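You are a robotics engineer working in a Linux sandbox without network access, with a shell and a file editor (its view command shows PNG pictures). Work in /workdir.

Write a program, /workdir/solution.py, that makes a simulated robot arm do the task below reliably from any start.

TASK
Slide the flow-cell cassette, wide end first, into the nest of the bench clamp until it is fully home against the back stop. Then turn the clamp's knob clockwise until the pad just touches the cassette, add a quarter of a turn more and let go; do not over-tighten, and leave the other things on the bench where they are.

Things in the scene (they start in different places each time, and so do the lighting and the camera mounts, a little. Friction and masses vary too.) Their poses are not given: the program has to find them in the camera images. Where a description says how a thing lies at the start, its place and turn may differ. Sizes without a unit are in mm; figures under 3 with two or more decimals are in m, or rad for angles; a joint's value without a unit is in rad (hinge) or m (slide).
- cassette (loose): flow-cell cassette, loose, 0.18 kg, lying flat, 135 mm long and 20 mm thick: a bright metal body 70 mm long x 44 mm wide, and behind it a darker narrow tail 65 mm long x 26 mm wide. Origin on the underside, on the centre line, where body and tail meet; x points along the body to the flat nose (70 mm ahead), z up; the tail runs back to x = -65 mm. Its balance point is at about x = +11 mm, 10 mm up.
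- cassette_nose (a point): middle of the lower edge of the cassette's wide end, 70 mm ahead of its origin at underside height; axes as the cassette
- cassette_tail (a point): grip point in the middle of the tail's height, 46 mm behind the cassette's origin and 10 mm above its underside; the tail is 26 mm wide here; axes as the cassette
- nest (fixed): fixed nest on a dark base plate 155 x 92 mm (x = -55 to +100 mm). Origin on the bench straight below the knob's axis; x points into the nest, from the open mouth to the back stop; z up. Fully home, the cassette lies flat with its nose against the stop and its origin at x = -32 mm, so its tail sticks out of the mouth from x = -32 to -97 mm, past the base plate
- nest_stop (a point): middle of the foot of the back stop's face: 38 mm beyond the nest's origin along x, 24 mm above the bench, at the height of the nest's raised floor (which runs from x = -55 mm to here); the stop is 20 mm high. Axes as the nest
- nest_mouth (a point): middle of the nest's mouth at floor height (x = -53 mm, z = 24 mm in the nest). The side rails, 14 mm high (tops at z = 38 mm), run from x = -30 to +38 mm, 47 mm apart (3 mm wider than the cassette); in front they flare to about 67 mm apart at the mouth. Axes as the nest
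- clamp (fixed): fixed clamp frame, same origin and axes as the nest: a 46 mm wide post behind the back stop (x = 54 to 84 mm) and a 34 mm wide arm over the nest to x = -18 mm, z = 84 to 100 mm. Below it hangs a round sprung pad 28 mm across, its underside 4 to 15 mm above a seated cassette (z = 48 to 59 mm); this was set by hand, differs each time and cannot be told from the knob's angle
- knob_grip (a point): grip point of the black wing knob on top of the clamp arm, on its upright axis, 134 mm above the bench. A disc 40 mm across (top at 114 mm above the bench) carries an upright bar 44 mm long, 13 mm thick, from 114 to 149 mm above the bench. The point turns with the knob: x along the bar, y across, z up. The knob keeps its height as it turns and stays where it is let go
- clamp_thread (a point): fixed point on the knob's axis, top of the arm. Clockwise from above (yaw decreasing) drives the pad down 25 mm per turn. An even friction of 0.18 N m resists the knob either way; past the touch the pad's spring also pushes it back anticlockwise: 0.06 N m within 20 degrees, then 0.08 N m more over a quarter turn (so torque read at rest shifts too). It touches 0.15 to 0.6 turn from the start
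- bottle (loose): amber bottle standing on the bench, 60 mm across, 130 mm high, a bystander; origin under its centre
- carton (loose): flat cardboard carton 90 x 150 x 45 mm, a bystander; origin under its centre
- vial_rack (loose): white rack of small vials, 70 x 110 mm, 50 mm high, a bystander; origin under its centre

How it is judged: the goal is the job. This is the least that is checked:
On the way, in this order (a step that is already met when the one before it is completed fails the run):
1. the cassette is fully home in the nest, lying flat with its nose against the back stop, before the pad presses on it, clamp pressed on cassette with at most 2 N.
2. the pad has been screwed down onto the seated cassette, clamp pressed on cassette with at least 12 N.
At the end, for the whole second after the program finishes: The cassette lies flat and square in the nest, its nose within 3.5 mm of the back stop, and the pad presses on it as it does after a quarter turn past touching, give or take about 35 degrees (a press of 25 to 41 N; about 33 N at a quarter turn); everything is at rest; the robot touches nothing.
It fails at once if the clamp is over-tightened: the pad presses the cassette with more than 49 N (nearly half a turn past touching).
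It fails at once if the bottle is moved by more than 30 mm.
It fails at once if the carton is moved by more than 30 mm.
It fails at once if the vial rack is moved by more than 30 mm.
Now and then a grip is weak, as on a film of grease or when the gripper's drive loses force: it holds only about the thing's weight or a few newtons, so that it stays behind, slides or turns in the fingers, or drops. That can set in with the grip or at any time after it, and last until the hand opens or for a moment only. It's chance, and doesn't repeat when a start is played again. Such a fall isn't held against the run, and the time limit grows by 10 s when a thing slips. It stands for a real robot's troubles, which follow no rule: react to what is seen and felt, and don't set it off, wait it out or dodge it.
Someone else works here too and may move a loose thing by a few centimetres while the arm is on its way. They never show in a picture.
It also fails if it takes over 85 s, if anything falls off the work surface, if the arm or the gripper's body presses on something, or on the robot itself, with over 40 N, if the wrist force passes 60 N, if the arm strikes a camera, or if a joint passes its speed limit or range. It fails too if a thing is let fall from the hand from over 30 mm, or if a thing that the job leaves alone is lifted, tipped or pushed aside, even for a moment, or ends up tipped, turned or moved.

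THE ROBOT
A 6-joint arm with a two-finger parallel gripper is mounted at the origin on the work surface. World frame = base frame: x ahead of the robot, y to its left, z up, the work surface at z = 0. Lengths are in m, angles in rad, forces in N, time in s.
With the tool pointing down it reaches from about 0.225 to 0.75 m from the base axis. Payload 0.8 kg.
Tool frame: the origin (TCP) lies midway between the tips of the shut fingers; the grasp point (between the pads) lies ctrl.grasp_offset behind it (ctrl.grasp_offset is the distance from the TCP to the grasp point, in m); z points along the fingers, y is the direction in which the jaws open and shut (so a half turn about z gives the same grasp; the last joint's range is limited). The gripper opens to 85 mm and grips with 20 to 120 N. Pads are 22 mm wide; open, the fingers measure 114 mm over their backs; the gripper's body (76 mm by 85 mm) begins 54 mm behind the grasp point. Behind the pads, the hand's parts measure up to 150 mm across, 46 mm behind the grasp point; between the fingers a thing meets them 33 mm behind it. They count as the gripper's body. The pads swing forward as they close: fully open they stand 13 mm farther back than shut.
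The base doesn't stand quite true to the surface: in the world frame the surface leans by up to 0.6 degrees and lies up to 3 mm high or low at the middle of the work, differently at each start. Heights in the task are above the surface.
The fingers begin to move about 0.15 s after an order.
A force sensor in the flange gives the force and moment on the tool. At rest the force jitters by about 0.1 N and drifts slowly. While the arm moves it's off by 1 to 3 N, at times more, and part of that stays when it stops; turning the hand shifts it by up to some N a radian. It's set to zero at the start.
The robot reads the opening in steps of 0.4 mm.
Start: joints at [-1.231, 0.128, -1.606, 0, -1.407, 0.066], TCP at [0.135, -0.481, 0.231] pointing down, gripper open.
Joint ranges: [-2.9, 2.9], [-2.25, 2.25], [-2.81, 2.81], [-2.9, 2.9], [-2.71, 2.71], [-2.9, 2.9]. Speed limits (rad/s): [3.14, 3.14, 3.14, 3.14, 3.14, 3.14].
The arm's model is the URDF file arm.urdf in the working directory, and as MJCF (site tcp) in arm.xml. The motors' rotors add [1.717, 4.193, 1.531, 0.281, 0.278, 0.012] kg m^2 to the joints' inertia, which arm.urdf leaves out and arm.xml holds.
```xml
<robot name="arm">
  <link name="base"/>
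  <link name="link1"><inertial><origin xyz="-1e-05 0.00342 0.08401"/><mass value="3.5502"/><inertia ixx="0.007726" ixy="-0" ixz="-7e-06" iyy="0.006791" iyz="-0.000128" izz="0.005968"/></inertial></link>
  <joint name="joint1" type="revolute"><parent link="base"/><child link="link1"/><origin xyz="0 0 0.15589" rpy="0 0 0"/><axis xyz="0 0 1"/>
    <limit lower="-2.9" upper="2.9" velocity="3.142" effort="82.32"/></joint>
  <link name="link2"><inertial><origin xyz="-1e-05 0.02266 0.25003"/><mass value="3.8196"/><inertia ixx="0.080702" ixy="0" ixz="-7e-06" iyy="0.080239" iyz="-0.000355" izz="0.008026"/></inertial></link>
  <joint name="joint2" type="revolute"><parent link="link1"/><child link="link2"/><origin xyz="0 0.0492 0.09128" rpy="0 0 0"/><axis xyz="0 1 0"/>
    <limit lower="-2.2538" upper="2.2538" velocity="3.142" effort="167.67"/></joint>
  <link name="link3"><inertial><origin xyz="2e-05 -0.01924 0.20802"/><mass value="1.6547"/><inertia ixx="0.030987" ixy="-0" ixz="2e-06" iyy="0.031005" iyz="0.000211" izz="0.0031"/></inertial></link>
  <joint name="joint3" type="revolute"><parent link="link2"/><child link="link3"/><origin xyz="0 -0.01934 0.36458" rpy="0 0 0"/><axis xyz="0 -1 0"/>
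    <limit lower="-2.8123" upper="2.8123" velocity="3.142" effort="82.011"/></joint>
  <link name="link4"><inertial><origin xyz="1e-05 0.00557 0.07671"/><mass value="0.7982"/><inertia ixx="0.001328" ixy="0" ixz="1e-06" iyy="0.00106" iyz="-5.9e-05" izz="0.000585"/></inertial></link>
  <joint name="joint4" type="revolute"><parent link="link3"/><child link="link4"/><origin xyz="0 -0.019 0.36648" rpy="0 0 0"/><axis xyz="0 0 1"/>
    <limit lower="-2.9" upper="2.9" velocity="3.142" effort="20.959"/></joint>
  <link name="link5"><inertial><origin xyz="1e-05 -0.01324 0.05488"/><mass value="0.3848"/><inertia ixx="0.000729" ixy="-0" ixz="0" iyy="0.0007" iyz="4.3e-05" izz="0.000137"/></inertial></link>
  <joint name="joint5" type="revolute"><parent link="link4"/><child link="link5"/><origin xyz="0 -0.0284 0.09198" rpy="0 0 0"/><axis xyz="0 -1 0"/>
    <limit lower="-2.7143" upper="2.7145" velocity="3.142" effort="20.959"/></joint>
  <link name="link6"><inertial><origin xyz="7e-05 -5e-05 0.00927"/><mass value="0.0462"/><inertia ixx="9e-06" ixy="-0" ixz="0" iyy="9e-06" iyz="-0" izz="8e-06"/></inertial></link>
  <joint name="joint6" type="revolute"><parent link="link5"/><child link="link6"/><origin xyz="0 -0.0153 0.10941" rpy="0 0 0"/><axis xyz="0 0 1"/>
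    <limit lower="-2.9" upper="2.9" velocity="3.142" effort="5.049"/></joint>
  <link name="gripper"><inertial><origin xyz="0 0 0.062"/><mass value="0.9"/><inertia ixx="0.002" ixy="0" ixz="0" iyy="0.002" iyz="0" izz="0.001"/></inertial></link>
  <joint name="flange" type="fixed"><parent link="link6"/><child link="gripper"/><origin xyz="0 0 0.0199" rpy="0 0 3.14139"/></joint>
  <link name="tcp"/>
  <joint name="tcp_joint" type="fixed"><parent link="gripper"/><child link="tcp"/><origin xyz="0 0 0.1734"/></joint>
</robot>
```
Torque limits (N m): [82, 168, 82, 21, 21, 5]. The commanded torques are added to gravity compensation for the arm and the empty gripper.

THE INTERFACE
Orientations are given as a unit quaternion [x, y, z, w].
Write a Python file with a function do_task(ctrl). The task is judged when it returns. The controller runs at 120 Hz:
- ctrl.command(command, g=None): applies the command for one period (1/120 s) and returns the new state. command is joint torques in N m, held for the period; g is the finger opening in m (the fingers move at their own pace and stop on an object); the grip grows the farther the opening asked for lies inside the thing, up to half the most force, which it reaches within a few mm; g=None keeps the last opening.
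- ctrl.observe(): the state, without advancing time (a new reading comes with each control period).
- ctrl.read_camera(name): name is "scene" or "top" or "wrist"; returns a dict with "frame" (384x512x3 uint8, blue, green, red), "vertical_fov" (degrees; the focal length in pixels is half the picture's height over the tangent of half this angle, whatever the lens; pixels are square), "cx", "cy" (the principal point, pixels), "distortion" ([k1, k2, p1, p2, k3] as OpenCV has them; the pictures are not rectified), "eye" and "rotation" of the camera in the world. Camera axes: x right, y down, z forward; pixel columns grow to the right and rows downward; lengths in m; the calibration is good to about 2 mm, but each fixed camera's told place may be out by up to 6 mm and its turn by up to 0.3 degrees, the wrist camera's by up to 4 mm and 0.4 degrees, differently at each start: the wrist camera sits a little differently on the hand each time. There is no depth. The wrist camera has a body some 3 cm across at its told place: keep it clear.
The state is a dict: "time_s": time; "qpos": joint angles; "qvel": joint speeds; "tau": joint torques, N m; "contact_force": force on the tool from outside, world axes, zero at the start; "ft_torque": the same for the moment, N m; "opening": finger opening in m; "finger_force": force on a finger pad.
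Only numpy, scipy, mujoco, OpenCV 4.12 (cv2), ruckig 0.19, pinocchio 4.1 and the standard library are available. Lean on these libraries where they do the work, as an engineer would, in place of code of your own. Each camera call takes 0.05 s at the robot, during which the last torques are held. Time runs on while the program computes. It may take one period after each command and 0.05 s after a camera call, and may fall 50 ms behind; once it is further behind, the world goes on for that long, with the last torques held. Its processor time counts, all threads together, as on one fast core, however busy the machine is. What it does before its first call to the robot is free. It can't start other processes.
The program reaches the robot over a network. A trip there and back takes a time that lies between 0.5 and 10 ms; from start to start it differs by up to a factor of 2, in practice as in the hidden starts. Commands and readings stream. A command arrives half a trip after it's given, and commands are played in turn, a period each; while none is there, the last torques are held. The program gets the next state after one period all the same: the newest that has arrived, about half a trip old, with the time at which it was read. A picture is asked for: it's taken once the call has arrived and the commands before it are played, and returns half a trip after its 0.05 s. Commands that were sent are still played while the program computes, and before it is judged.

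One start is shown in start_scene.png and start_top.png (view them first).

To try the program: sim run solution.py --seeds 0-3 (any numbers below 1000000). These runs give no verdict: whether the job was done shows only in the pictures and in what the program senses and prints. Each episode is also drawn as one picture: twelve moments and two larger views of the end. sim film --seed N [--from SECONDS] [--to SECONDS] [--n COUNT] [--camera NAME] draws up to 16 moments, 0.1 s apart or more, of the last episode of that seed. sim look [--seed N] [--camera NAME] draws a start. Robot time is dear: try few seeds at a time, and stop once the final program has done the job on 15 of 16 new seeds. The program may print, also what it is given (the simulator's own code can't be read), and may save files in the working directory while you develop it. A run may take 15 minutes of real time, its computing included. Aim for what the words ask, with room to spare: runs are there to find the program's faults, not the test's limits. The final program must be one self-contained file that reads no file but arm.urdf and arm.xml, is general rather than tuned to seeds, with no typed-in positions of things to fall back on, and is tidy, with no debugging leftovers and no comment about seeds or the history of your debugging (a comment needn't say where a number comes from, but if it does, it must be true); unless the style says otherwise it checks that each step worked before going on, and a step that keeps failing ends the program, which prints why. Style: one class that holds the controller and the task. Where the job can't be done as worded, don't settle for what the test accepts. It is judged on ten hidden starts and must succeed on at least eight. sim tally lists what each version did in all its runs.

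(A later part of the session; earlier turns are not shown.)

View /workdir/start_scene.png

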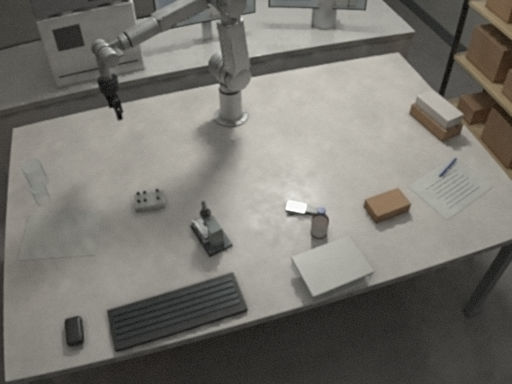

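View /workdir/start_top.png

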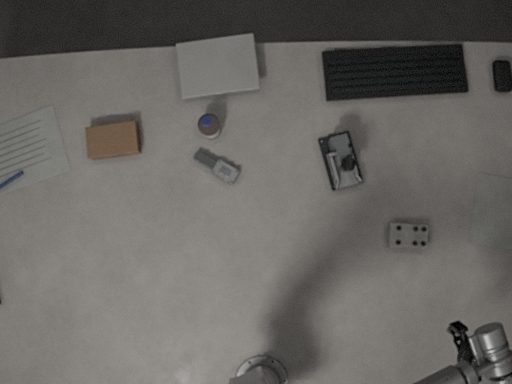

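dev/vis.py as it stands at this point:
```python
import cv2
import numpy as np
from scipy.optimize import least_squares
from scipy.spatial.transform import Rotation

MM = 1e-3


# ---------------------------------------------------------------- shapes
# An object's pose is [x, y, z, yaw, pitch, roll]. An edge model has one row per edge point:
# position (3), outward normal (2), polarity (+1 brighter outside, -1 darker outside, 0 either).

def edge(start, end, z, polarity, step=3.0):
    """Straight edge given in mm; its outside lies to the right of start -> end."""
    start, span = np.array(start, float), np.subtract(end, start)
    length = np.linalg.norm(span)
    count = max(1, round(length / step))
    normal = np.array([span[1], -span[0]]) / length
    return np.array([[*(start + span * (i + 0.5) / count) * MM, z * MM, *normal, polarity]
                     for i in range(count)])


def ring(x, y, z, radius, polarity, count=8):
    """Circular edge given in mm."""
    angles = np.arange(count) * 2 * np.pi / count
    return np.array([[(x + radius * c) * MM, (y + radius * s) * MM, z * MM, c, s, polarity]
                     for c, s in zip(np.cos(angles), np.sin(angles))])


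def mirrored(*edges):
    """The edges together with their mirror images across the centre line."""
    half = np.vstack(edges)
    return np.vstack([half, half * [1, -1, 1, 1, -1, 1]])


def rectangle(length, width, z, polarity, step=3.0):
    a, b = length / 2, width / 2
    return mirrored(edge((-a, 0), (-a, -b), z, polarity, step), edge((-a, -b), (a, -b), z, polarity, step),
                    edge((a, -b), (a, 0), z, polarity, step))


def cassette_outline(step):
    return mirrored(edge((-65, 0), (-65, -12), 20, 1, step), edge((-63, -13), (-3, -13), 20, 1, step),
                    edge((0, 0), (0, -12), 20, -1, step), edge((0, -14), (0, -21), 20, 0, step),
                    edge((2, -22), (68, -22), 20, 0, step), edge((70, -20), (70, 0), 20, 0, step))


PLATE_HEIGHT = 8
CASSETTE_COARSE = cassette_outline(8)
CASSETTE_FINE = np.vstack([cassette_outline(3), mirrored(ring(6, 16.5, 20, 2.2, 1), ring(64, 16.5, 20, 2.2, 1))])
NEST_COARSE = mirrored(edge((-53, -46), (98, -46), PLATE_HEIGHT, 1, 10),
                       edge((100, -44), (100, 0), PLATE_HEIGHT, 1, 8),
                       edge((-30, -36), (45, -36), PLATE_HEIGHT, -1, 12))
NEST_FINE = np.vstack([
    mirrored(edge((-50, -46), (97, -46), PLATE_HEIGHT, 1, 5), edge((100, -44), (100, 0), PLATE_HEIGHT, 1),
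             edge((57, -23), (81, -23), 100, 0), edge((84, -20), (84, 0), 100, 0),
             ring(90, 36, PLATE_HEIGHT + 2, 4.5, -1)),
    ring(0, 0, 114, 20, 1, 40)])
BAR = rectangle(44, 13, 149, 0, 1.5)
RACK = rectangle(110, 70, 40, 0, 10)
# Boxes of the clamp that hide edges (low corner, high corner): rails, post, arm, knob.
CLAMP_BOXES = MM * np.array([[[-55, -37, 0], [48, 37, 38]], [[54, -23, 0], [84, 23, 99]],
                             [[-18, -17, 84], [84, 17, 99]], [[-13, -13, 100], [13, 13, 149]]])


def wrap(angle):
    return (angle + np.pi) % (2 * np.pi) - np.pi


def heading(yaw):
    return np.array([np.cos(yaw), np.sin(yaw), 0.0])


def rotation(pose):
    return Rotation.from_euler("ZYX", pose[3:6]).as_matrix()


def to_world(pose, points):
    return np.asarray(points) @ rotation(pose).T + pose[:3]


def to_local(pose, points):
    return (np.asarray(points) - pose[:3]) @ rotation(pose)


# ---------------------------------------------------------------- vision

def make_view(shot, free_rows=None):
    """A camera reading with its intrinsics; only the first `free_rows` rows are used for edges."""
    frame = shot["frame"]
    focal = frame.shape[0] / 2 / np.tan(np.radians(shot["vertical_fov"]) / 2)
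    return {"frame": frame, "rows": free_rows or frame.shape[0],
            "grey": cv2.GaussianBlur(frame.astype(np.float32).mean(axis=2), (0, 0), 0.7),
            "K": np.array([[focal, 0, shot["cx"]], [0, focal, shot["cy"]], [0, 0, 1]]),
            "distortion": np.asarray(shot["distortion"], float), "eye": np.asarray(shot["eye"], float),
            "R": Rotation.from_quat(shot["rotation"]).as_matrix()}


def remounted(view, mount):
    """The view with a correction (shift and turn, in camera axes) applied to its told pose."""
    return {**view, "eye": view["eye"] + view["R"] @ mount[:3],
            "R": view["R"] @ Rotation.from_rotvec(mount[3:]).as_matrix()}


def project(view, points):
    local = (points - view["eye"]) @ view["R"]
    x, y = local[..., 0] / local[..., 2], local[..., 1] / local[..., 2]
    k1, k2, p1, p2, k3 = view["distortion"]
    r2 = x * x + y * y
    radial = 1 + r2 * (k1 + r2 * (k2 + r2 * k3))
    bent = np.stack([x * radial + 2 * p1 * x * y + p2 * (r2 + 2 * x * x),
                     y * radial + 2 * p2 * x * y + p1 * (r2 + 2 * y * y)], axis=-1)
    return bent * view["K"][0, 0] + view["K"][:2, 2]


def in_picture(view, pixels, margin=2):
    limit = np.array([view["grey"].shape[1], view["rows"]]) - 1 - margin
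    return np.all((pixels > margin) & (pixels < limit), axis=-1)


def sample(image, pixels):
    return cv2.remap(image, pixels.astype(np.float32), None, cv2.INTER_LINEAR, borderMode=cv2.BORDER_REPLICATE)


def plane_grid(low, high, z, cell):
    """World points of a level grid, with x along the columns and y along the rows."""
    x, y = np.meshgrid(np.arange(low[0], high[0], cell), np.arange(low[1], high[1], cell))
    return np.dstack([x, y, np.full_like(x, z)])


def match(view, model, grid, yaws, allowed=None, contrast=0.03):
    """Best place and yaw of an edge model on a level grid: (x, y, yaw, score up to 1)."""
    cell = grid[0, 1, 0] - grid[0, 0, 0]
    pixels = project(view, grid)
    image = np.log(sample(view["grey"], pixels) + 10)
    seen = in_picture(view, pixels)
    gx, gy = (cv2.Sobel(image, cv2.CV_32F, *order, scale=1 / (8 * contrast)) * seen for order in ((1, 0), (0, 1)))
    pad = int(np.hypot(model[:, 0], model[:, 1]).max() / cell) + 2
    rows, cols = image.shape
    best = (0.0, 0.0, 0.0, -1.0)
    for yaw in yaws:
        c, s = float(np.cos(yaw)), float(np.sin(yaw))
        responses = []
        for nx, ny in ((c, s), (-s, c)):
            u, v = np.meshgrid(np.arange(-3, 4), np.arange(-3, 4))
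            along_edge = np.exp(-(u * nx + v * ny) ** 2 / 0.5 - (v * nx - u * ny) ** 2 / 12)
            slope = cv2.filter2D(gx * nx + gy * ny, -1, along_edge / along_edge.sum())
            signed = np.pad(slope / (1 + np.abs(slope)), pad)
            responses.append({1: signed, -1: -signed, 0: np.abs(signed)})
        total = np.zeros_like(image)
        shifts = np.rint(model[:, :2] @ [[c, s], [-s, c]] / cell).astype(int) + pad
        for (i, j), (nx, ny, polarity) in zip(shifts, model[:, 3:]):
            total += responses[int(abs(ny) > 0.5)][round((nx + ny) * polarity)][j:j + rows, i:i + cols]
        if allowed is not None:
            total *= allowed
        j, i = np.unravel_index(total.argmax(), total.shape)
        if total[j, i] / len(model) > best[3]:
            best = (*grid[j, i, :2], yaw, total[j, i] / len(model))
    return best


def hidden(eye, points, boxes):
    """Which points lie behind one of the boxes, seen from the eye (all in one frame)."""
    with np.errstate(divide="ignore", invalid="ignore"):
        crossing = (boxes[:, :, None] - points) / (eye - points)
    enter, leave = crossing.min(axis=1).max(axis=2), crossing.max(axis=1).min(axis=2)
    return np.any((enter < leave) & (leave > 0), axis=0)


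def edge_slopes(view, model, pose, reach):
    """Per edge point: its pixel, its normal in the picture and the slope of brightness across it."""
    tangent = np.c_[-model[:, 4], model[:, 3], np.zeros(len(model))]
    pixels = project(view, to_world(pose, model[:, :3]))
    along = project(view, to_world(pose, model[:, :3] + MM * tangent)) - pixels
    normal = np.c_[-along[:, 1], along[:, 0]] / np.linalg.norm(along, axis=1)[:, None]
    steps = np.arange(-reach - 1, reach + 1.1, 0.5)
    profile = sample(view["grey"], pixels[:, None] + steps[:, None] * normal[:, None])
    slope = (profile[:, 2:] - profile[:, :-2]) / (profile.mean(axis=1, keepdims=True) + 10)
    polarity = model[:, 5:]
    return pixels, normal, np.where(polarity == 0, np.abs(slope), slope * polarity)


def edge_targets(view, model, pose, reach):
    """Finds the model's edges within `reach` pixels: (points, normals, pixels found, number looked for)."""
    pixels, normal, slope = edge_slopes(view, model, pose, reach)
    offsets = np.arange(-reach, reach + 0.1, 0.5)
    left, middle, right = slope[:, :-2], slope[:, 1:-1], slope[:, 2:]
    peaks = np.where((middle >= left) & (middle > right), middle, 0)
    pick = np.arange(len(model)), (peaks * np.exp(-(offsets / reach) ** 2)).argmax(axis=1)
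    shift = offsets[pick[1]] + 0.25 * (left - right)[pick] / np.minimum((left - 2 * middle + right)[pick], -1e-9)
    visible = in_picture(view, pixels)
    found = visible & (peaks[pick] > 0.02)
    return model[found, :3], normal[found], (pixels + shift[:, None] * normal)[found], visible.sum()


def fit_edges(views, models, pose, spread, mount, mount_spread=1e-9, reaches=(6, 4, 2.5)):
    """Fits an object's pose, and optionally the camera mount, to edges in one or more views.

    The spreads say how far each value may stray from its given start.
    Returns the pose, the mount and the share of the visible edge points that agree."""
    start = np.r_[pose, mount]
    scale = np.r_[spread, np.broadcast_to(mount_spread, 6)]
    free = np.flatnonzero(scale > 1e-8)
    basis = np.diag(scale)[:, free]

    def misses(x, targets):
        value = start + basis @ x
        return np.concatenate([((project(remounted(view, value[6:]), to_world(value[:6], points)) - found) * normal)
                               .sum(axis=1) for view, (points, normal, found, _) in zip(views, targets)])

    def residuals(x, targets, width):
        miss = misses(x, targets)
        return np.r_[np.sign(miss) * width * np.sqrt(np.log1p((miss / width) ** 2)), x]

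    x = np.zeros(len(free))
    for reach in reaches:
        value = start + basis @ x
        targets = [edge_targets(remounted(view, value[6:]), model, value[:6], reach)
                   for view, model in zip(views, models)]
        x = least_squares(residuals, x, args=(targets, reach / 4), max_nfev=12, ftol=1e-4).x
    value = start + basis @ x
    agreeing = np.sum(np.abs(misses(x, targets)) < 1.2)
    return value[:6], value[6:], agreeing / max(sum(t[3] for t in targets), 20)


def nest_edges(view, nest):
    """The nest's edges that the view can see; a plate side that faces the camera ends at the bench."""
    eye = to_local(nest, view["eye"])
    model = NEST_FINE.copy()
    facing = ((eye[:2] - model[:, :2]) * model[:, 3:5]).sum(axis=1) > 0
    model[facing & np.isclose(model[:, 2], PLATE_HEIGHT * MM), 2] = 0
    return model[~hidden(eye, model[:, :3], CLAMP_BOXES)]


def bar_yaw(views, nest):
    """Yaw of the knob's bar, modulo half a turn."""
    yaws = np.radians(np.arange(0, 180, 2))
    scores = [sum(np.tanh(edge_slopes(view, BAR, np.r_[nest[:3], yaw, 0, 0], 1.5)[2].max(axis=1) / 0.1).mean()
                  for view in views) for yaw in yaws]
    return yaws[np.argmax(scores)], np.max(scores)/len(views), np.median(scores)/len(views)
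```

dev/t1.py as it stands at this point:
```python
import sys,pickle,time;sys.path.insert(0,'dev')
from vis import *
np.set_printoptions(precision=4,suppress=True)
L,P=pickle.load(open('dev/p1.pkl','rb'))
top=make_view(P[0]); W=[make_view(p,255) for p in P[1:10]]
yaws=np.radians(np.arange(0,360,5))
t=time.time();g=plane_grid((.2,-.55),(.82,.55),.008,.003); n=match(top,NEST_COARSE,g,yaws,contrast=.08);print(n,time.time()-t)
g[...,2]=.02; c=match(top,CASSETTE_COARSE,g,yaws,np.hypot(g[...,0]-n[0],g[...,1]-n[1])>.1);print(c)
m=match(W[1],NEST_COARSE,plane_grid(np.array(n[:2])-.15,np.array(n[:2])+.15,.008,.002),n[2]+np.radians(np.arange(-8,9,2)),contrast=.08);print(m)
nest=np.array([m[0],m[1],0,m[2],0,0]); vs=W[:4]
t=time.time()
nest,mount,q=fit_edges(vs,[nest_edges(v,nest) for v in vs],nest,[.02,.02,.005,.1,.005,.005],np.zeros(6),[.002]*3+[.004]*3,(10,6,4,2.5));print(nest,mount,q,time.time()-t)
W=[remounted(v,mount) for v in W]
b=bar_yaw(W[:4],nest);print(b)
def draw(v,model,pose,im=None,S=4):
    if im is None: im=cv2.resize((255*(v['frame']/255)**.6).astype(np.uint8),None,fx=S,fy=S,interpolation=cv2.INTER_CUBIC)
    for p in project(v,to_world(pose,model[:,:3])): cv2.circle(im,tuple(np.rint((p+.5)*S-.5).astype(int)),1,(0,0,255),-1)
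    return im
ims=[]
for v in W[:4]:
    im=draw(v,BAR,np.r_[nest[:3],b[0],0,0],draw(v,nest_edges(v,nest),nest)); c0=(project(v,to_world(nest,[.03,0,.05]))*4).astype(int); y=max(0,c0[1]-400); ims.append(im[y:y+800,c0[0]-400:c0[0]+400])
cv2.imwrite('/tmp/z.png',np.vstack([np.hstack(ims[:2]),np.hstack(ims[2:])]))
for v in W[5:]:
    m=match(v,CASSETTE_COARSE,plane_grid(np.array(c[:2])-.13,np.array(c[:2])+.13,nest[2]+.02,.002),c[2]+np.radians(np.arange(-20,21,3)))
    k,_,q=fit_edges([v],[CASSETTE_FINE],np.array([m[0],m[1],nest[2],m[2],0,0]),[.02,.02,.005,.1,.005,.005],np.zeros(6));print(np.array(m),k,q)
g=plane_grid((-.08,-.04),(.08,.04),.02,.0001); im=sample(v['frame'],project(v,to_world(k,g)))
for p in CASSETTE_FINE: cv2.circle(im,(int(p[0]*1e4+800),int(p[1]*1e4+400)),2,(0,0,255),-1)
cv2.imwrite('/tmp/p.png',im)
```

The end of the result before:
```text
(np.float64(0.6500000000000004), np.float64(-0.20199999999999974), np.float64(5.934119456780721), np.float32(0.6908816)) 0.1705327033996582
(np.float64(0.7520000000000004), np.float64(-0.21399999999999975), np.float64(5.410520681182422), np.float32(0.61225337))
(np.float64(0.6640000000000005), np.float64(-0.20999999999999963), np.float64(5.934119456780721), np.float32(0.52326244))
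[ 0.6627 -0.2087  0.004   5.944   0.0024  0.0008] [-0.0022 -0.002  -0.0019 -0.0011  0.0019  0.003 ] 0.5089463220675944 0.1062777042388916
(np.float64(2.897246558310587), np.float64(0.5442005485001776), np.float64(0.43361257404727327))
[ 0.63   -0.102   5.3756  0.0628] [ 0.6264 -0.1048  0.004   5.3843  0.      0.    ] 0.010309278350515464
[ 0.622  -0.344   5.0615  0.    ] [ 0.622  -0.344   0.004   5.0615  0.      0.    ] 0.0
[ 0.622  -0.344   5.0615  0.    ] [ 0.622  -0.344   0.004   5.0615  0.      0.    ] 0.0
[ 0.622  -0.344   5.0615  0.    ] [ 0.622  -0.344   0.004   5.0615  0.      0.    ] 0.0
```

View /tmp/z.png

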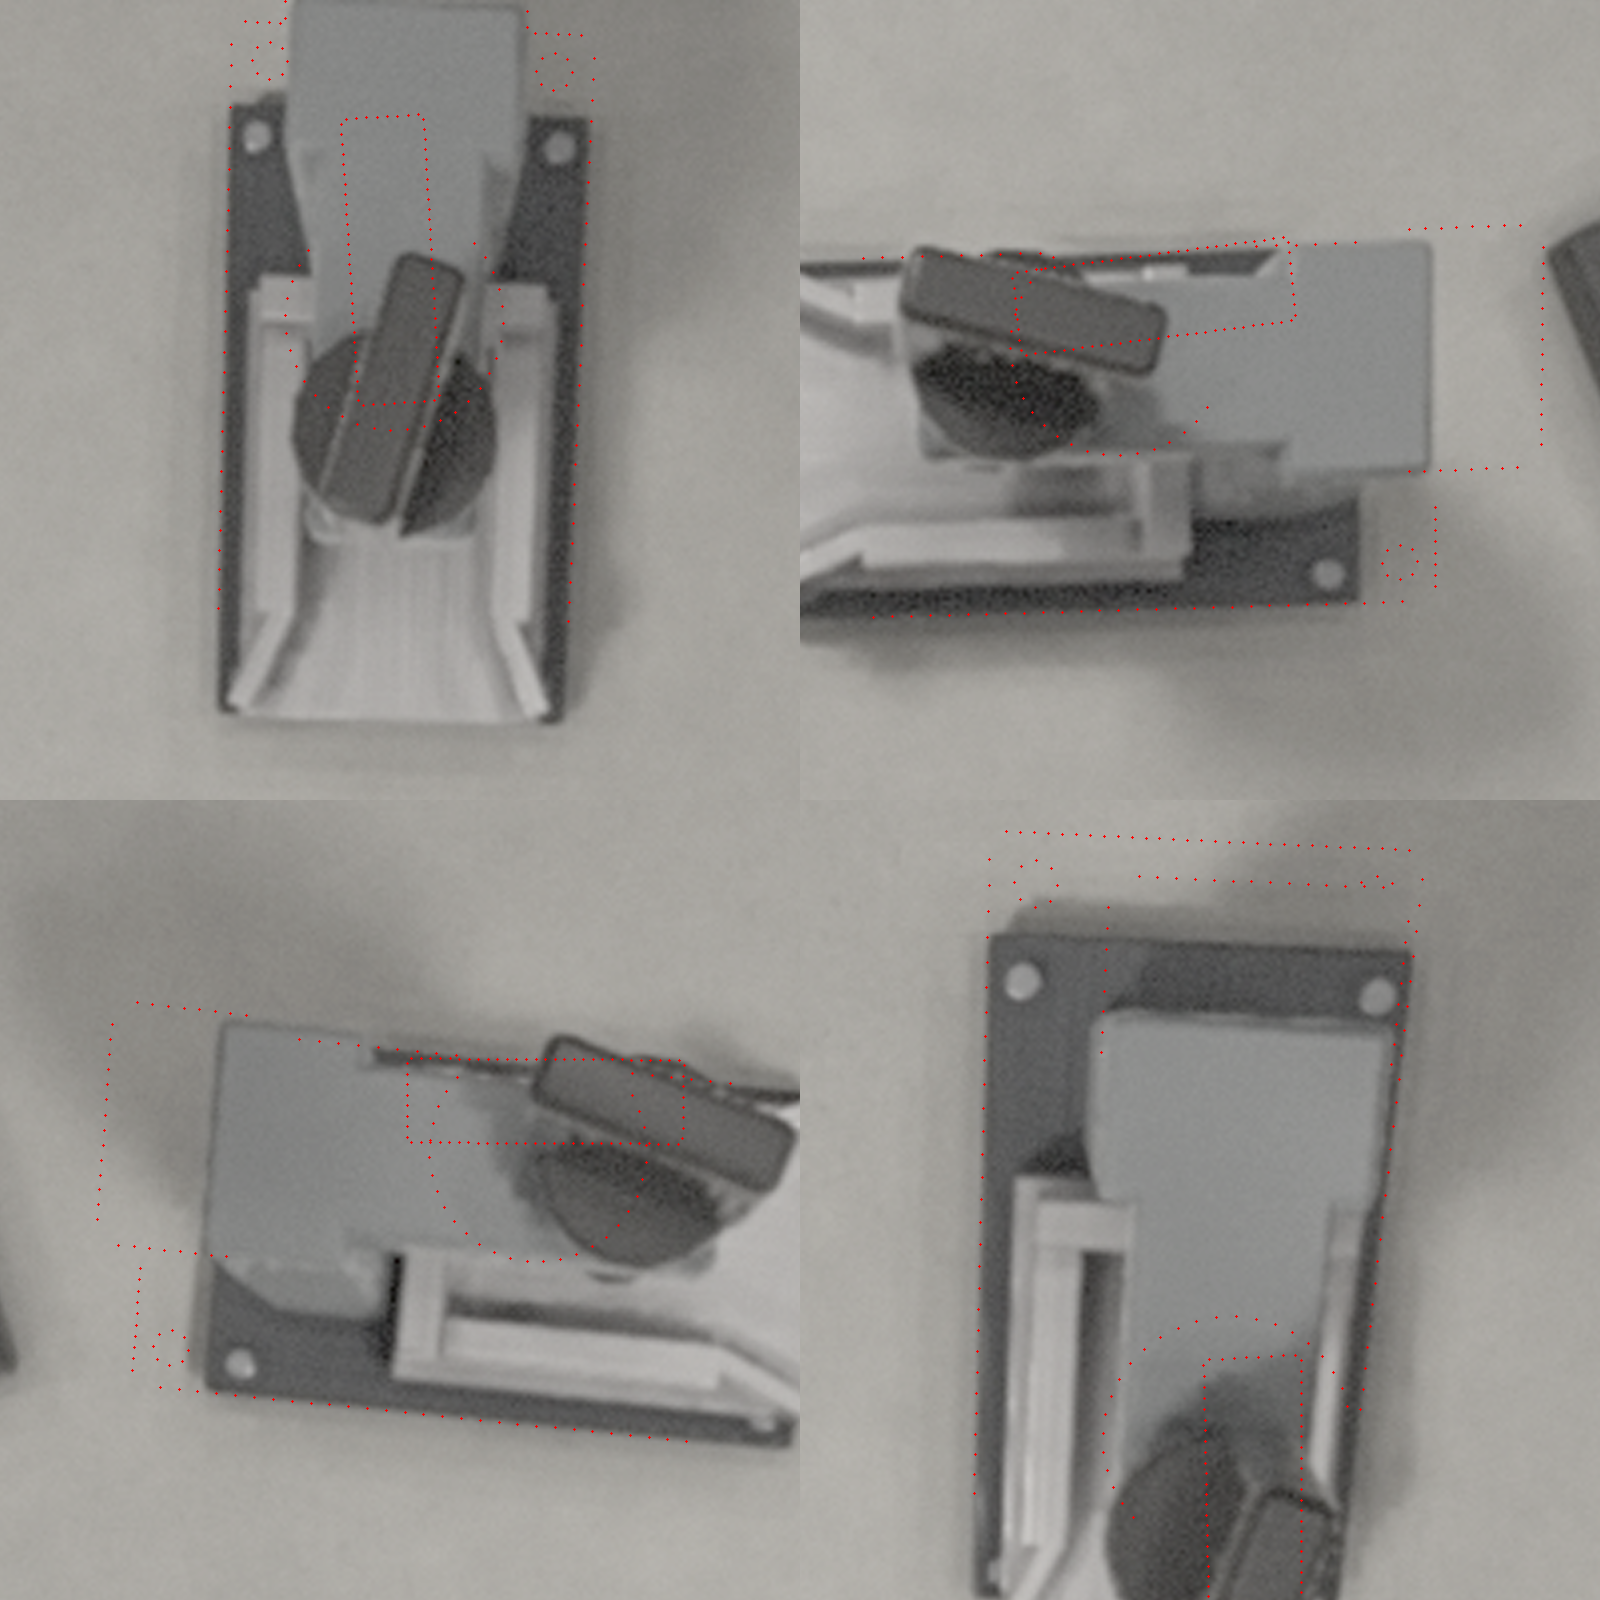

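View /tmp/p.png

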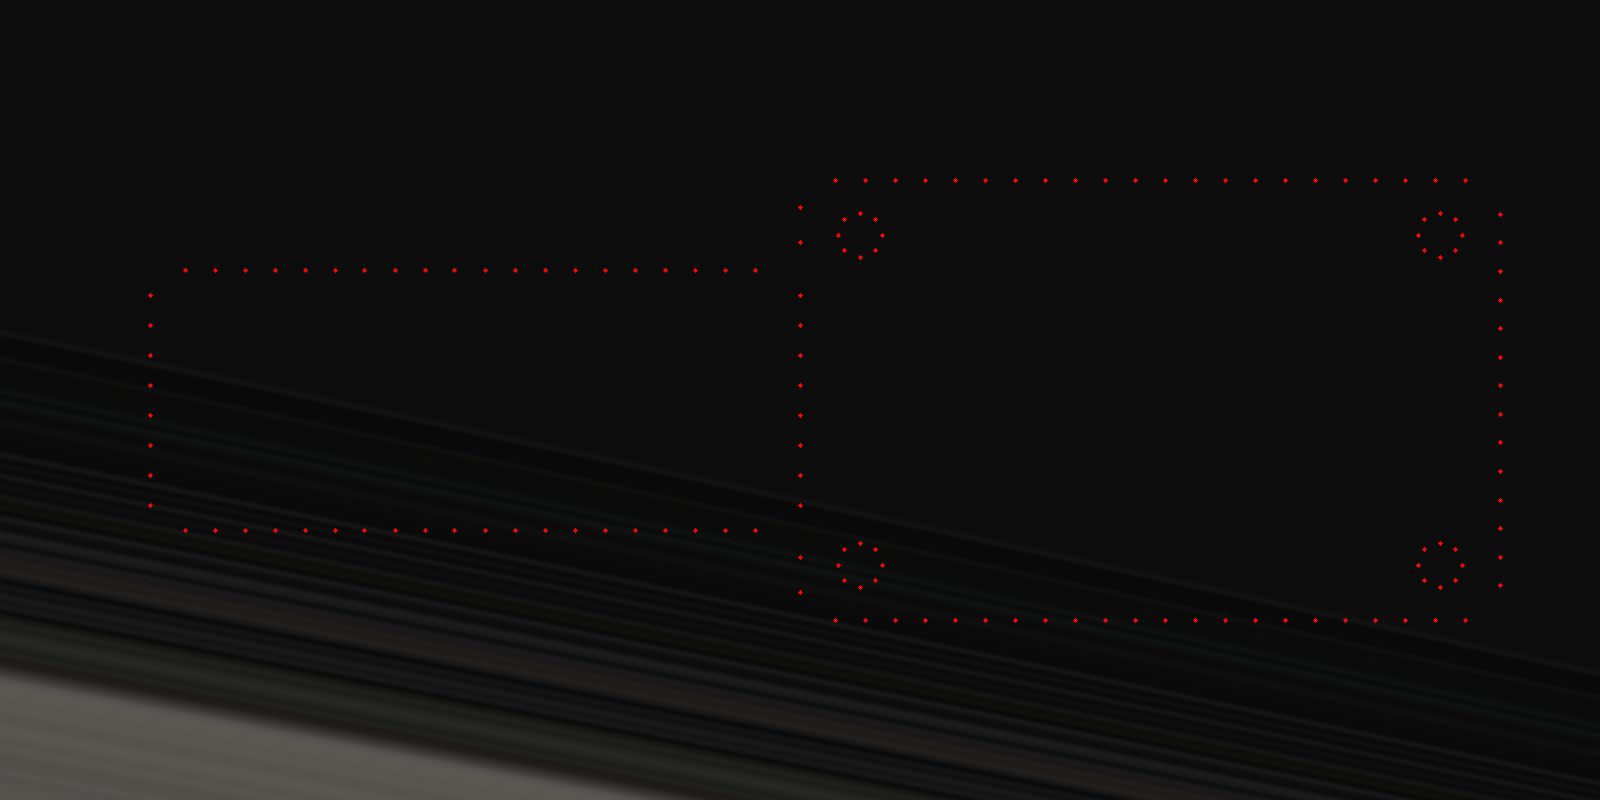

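```bash
cd /workdir; for s in $(seq 24 47); do sim look --seed $s --camera top >/dev/null; cp pics/$(ls -t pics | head -1) dev/look/top_$s.png; done
python - <<'E'
import re
s=open('dev/vis.py').read()
a=s.index('NEST_COARSE =');b=s.index('NEST_FINE =')
s=s[:a]+'''NEST_COARSE = np.vstack([
    mirrored(edge((-53, -46), (98, -46), PLATE_HEIGHT, 1, 14), edge((100, -44), (100, -26), PLATE_HEIGHT, 1, 4),
             edge((-55, -40), (-55, -46), PLATE_HEIGHT, 1, 3), edge((-30, -36), (45, -36), PLATE_HEIGHT, -1, 15)),
    ring(0, 0, 114, 20, 1, 4).repeat(3, axis=0)])
'''+s[b:]
a=s.index('def plane_grid');b=s.index('def hidden')
s=s[:a]+'''def plane_grid(centre, half_size, cell):
    """World points of a level grid about a centre, with x along the columns and y along the rows."""
    half_x, half_y = np.broadcast_to(half_size, 2)
    x, y = np.meshgrid(np.arange(-half_x, half_x, cell), np.arange(-half_y, half_y, cell))
    return np.dstack([x, y, np.zeros_like(x)]) + centre


def match(view, model, grid, yaws, allowed, contrast):
    """Best pose of a level edge model among the allowed grid points, and its score (up to 1)."""
    cell = grid[0, 1, 0] - grid[0, 0, 0]
    rows, cols = grid.shape[:2]
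    pad = int(np.hypot(model[:, 0], model[:, 1]).max() / cell) + 2
    u, v = np.meshgrid(np.arange(-3, 4), np.arange(-3, 4))
    gradients = {}
    for z in set(model[:, 2]):
        pixels = project(view, grid + [0, 0, z])
        image = np.log(sample(view["grey"], pixels) + 10)
        gradients[z] = [cv2.Sobel(image, cv2.CV_32F, *order, scale=1 / (8 * contrast)) * in_picture(view, pixels)
                        for order in ((1, 0), (0, 1))]
    best, best_score = None, -1.0
    for yaw in yaws:
        c, s = float(np.cos(yaw)), float(np.sin(yaw))
        responses = {}
        for z, (gx, gy) in gradients.items():
            for axis, (nx, ny) in enumerate(((c, s), (-s, c))):
                along_edge = np.exp(-(u * nx + v * ny) ** 2 / 0.5 - (v * nx - u * ny) ** 2 / 12)
                slope = cv2.filter2D(gx * nx + gy * ny, -1, along_edge / along_edge.sum())
                signed = np.pad(slope / (1 + np.abs(slope)), pad)
                responses[z, axis] = {1: signed, -1: -signed, 0: np.abs(signed)}
        total = np.zeros((rows, cols), np.float32)
        shifts = np.rint(model[:, :2] @ [[c, s], [-s, c]] / cell).astype(int) + pad
        for (i, j), (z, nx, ny, polarity) in zip(shifts, model[:, 2:]):
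            total += responses[z, int(abs(ny) > 0.5)][round((nx + ny) * polarity)][j:j + rows, i:i + cols]
        total *= allowed
        j, i = np.unravel_index(total.argmax(), total.shape)
        if total[j, i] / len(model) > best_score:
            best, best_score = np.r_[grid[j, i], wrap(yaw), 0, 0], total[j, i] / len(model)
    return best, best_score


'''+s[b:]
open('dev/vis.py','w').write(s)
E
cat > dev/t2.py <<'E'
import sys,pickle,time,glob;sys.path.insert(0,'dev')
from vis import *
np.set_printoptions(precision=3,suppress=True)
L,P=pickle.load(open('dev/p1.pkl','rb'))
yaws=np.radians(np.arange(0,360,5)); ims=[]
g=plane_grid([.5,0,0],(.33,.62),.003); r=np.hypot(g[...,0],g[...,1]); ok=(r>.225)&(r<.75)
for s in range(49):
    f=cv2.imread(f'dev/look/top_{s}.png' if s<48 else 'start_top.png'); v=make_view({**P[0],'frame':f})
    n,sn=match(v,NEST_COARSE,g,yaws,ok,.08)
    l=to_local(n,g); a=ok&~((abs(l[...,0]-.02)<.11)&(abs(l[...,1])<.065))
    hsv=cv2.cvtColor(cv2.GaussianBlur(f,(0,0),1),cv2.COLOR_BGR2HSV)
    c,sc=match(v,CASSETTE_COARSE,g,yaws,a,.03)
    a2=a&(np.linalg.norm(g-c[:3],axis=2)>.08)
    c2,sc2=match(v,CASSETTE_COARSE,g,yaws,a2,.03)
    k,sk=match(v,RACK,g,yaws[:36],a2,.03)
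    print(s,n[[0,1,3]],'%.2f'%sn,c[[0,1,3]],'%.2f %.2f'%(sc,sc2),c2[:2],k[[0,1,3]],'%.2f'%sk)
    for m,p,col in((NEST_COARSE,n,(0,0,255)),(CASSETTE_COARSE,c,(0,255,0)),(RACK,k,(255,255,0))):
        for u in project(v,to_world(p,m[:,:3])): f[int(u[1]+.5),int(u[0]+.5)]=col
    ims.append(f[80:290,70:450])
cv2.imwrite('/tmp/z.png',np.vstack([np.hstack(ims[5*r:5*r+5]) for r in range(9)]))
E
python dev/t2.py
```

View /tmp/z.png

```text
0 [ 0.65  -0.203 -0.349] 0.71 [0.542 0.049 0.524] 0.60 0.57 [ 0.491 -0.386] [ 0.476 -0.389  1.396] 0.69
1 [ 0.521 -0.047  0.349] 0.72 [0.563 0.118 1.134] 0.62 0.51 [ 0.416 -0.38 ] [ 0.395 -0.368  1.92 ] 0.61
2 [ 0.65  -0.173 -0.262] 0.68 [0.647 0.211 2.356] 0.64 0.54 [ 0.389 -0.392] [ 0.407 -0.392  1.833] 0.69
3 [ 0.554 -0.158  0.   ] 0.69 [0.461 0.223 3.054] 0.60 0.53 [ 0.44  -0.473] [ 0.431 -0.455  1.833] 0.66
4 [ 0.635 -0.17  -0.349] 0.71 [0.518 0.289 0.611] 0.67 0.57 [ 0.44  -0.404] [ 0.419 -0.401  1.833] 0.65
5 [ 0.647 -0.143 -0.175] 0.71 [0.608 0.049 0.349] 0.63 0.55 [ 0.494 -0.443] [ 0.473 -0.449  1.658] 0.60
6 [ 0.617 -0.137 -0.087] 0.64 [0.458 0.247 3.054] 0.59 0.47 [ 0.446 -0.371] [ 0.437 -0.386  2.007] 0.61
7 [ 0.569 -0.035 -0.262] 0.72 [0.524 0.094 2.967] 0.68 0.53 [ 0.416 -0.512] [ 0.398 -0.494  1.658] 0.59
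8 [0.683 0.076 0.175] 0.71 [0.485 0.172 0.873] 0.61 0.58 [ 0.407 -0.419] [ 0.428 -0.401  1.396] 0.74
9 [ 0.563 -0.047  0.175] 0.70 [0.497 0.166 0.349] 0.60 0.52 [ 0.503 -0.422] [ 0.623 -0.104  0.436] 0.65
10 [ 0.617 -0.245 -0.262] 0.69 [0.554 0.274 1.047] 0.56 0.49 [ 0.461 -0.374] [ 0.458 -0.368  1.396] 0.60
11 [ 0.647 -0.212 -0.349] 0.71 [ 0.518  0.127 -2.967] 0.62 0.53 [ 0.407 -0.467] [ 0.425 -0.419  2.007] 0.63
12 [ 0.53   0.016 -0.262] 0.69 [ 0.536  0.286 -2.094] 0.66 0.54 [ 0.455 -0.344] [ 0.476 -0.338  2.094] 0.69
13 [ 0.617 -0.173 -0.175] 0.66 [0.53  0.289 0.436] 0.69 0.51 [ 0.47  -0.419] [ 0.488 -0.413  2.094] 0.64
14 [ 0.593 -0.065  0.262] 0.72 [ 0.641  0.262 -0.524] 0.61 0.58 [ 0.416 -0.365] [ 0.446 -0.356  1.396] 0.69
15 [ 0.593 -0.161 -0.349] 0.64 [ 0.521  0.214 -1.484] 0.64 0.53 [ 0.386 -0.413] [ 0.401 -0.395  1.658] 0.70
16 [ 0.542 -0.041 -0.087] 0.73 [0.554 0.256 2.182] 0.58 0.49 [ 0.443 -0.395] [ 0.458 -0.386  1.658] 0.63
17 [ 0.599 -0.161 -0.087] 0.65 [0.497 0.316 1.309] 0.67 0.54 [ 0.422 -0.416] [ 0.407 -0.416  1.484] 0.70
18 [ 0.572 -0.131 -0.349] 0.72 [0.521 0.31  0.   ] 0.65 0.54 [ 0.452 -0.515] [ 0.437 -0.485  0.873] 0.69
19 [ 0.626 -0.005 -0.349] 0.63 [0.491 0.133 2.007] 0.64 0.54 [ 0.476 -0.38 ] [ 0.461 -0.362  1.484] 0.60
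20 [ 0.662 -0.071  0.   ] 0.72 [ 0.491  0.163 -2.094] 0.65 0.53 [ 0.494 -0.446] [ 0.47  -0.428  1.745] 0.67
21 [ 0.614 -0.161 -0.262] 0.67 [ 0.542  0.241 -0.175] 0.57 0.50 [0.632 0.397] [ 0.401 -0.437  1.745] 0.65
22 [ 0.53  -0.269  0.087] 0.67 [ 0.659  0.337 -1.571] 0.63 0.61 [0.518 0.034] [ 0.386 -0.452  1.309] 0.67
23 [ 0.656 -0.17  -0.262] 0.66 [0.665 0.211 2.443] 0.55 0.55 [ 0.395 -0.365] [ 0.437 -0.356  1.309] 0.65
24 [ 0.575 -0.107  0.   ] 0.69 [0.584 0.115 1.571] 0.64 0.56 [ 0.38  -0.488] [ 0.395 -0.482  1.833] 0.68
25 [ 0.521 -0.299 -0.087] 0.58 [0.632 0.298 2.094] 0.66 0.56 [ 0.452 -0.368] [ 0.446 -0.428  1.92 ] 0.71
26 [ 0.68  -0.089  0.087] 0.67 [0.521 0.073 0.698] 0.64 0.45 [ 0.41  -0.425] [ 0.44  -0.422  0.96 ] 0.61
27 [ 0.65  -0.218 -0.175] 0.61 [ 0.521  0.259 -2.094] 0.59 0.55 [ 0.377 -0.464] [ 0.395 -0.437  1.745] 0.66
28 [ 0.536 -0.035 -0.349] 0.72 [ 0.467  0.148 -0.873] 0.58 0.57 [ 0.386 -0.392] [ 0.398 -0.38   2.094] 0.70
29 [ 0.497 -0.131 -0.175] 0.68 [0.536 0.214 2.007] 0.68 0.53 [0.707 0.109] [ 0.419 -0.464  2.007] 0.61
30 [ 0.569 -0.194  0.087] 0.65 [ 0.473  0.223 -1.396] 0.58 0.53 [ 0.413 -0.359] [ 0.407 -0.344  1.396] 0.73
31 [ 0.629 -0.149  0.   ] 0.65 [0.593 0.229 2.88 ] 0.60 0.53 [ 0.434 -0.398] [ 0.392 -0.386  1.833] 0.63
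32 [ 0.692 -0.035 -0.087] 0.73 [ 0.506  0.247 -2.269] 0.72 0.56 [ 0.404 -0.407] [ 0.41  -0.401  1.92 ] 0.69
33 [ 0.602 -0.122 -0.175] 0.72 [ 0.626  0.211 -1.745] 0.64 0.54 [ 0.494 -0.44 ] [ 0.467 -0.425  1.658] 0.67
34 [ 0.593 -0.119  0.087] 0.63 [0.614 0.199 0.087] 0.55 0.53 [ 0.437 -0.449] [ 0.449 -0.422  1.745] 0.70
35 [ 0.587 -0.236  0.349] 0.54 [0.605 0.064 1.222] 0.57 0.52 [ 0.47  -0.461] [ 0.458 -0.434  1.134] 0.66
36 [ 0.593 -0.197 -0.087] 0.60 [ 0.518  0.292 -0.698] 0.56 0.52 [ 0.362 -0.41 ] [ 0.383 -0.404  1.309] 0.62
37 [ 0.581 -0.161  0.175] 0.66 [0.635 0.169 2.793] 0.63 0.56 [ 0.446 -0.44 ] [ 0.434 -0.431  0.96 ] 0.69
38 [ 0.557 -0.17   0.087] 0.63 [ 0.464  0.055 -1.134] 0.64 0.54 [ 0.458 -0.458] [ 0.428 -0.437  1.571] 0.70
39 [ 0.572 -0.017 -0.087] 0.70 [ 0.596  0.199 -2.007] 0.67 0.54 [ 0.386 -0.392] [ 0.398 -0.371  1.833] 0.71
40 [ 0.578 -0.17  -0.262] 0.65 [ 0.497  0.091 -1.745] 0.68 0.53 [ 0.389 -0.428] [ 0.407 -0.434  1.309] 0.65
41 [ 0.641 -0.035  0.262] 0.55 [0.659 0.163 1.396] 0.62 0.54 [ 0.449 -0.449] [ 0.47  -0.44   1.396] 0.62
42 [ 0.653 -0.2    0.087] 0.55 [ 0.638  0.25  -0.524] 0.58 0.53 [ 0.416 -0.353] [ 0.464 -0.341  1.396] 0.66
43 [ 0.65  -0.251  0.175] 0.63 [ 0.602  0.148 -0.873] 0.64 0.49 [ 0.413 -0.434] [ 0.44  -0.431  1.309] 0.61
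44 [ 0.56  -0.236  0.349] 0.64 [0.47  0.244 0.524] 0.61 0.53 [ 0.401 -0.449] [ 0.419 -0.449  1.658] 0.70
45 [ 0.614 -0.251  0.175] 0.54 [0.638 0.151 1.309] 0.59 0.52 [ 0.449 -0.497] [ 0.431 -0.5    1.745] 0.62
46 [ 0.602 -0.293  0.087] 0.64 [ 0.506  0.136 -2.618] 0.60 0.51 [ 0.488 -0.419] [ 0.47  -0.422  1.833] 0.61
47 [ 0.548 -0.062 -0.262] 0.73 [0.668 0.316 1.571] 0.60 0.57 [0.581 0.175] [ 0.416 -0.482  2.007] 0.63
48 [ 0.638 -0.269  0.262] 0.63 [ 0.653  0.097 -2.007] 0.60 0.50 [ 0.428 -0.467] [ 0.449 -0.446  1.571] 0.63
```

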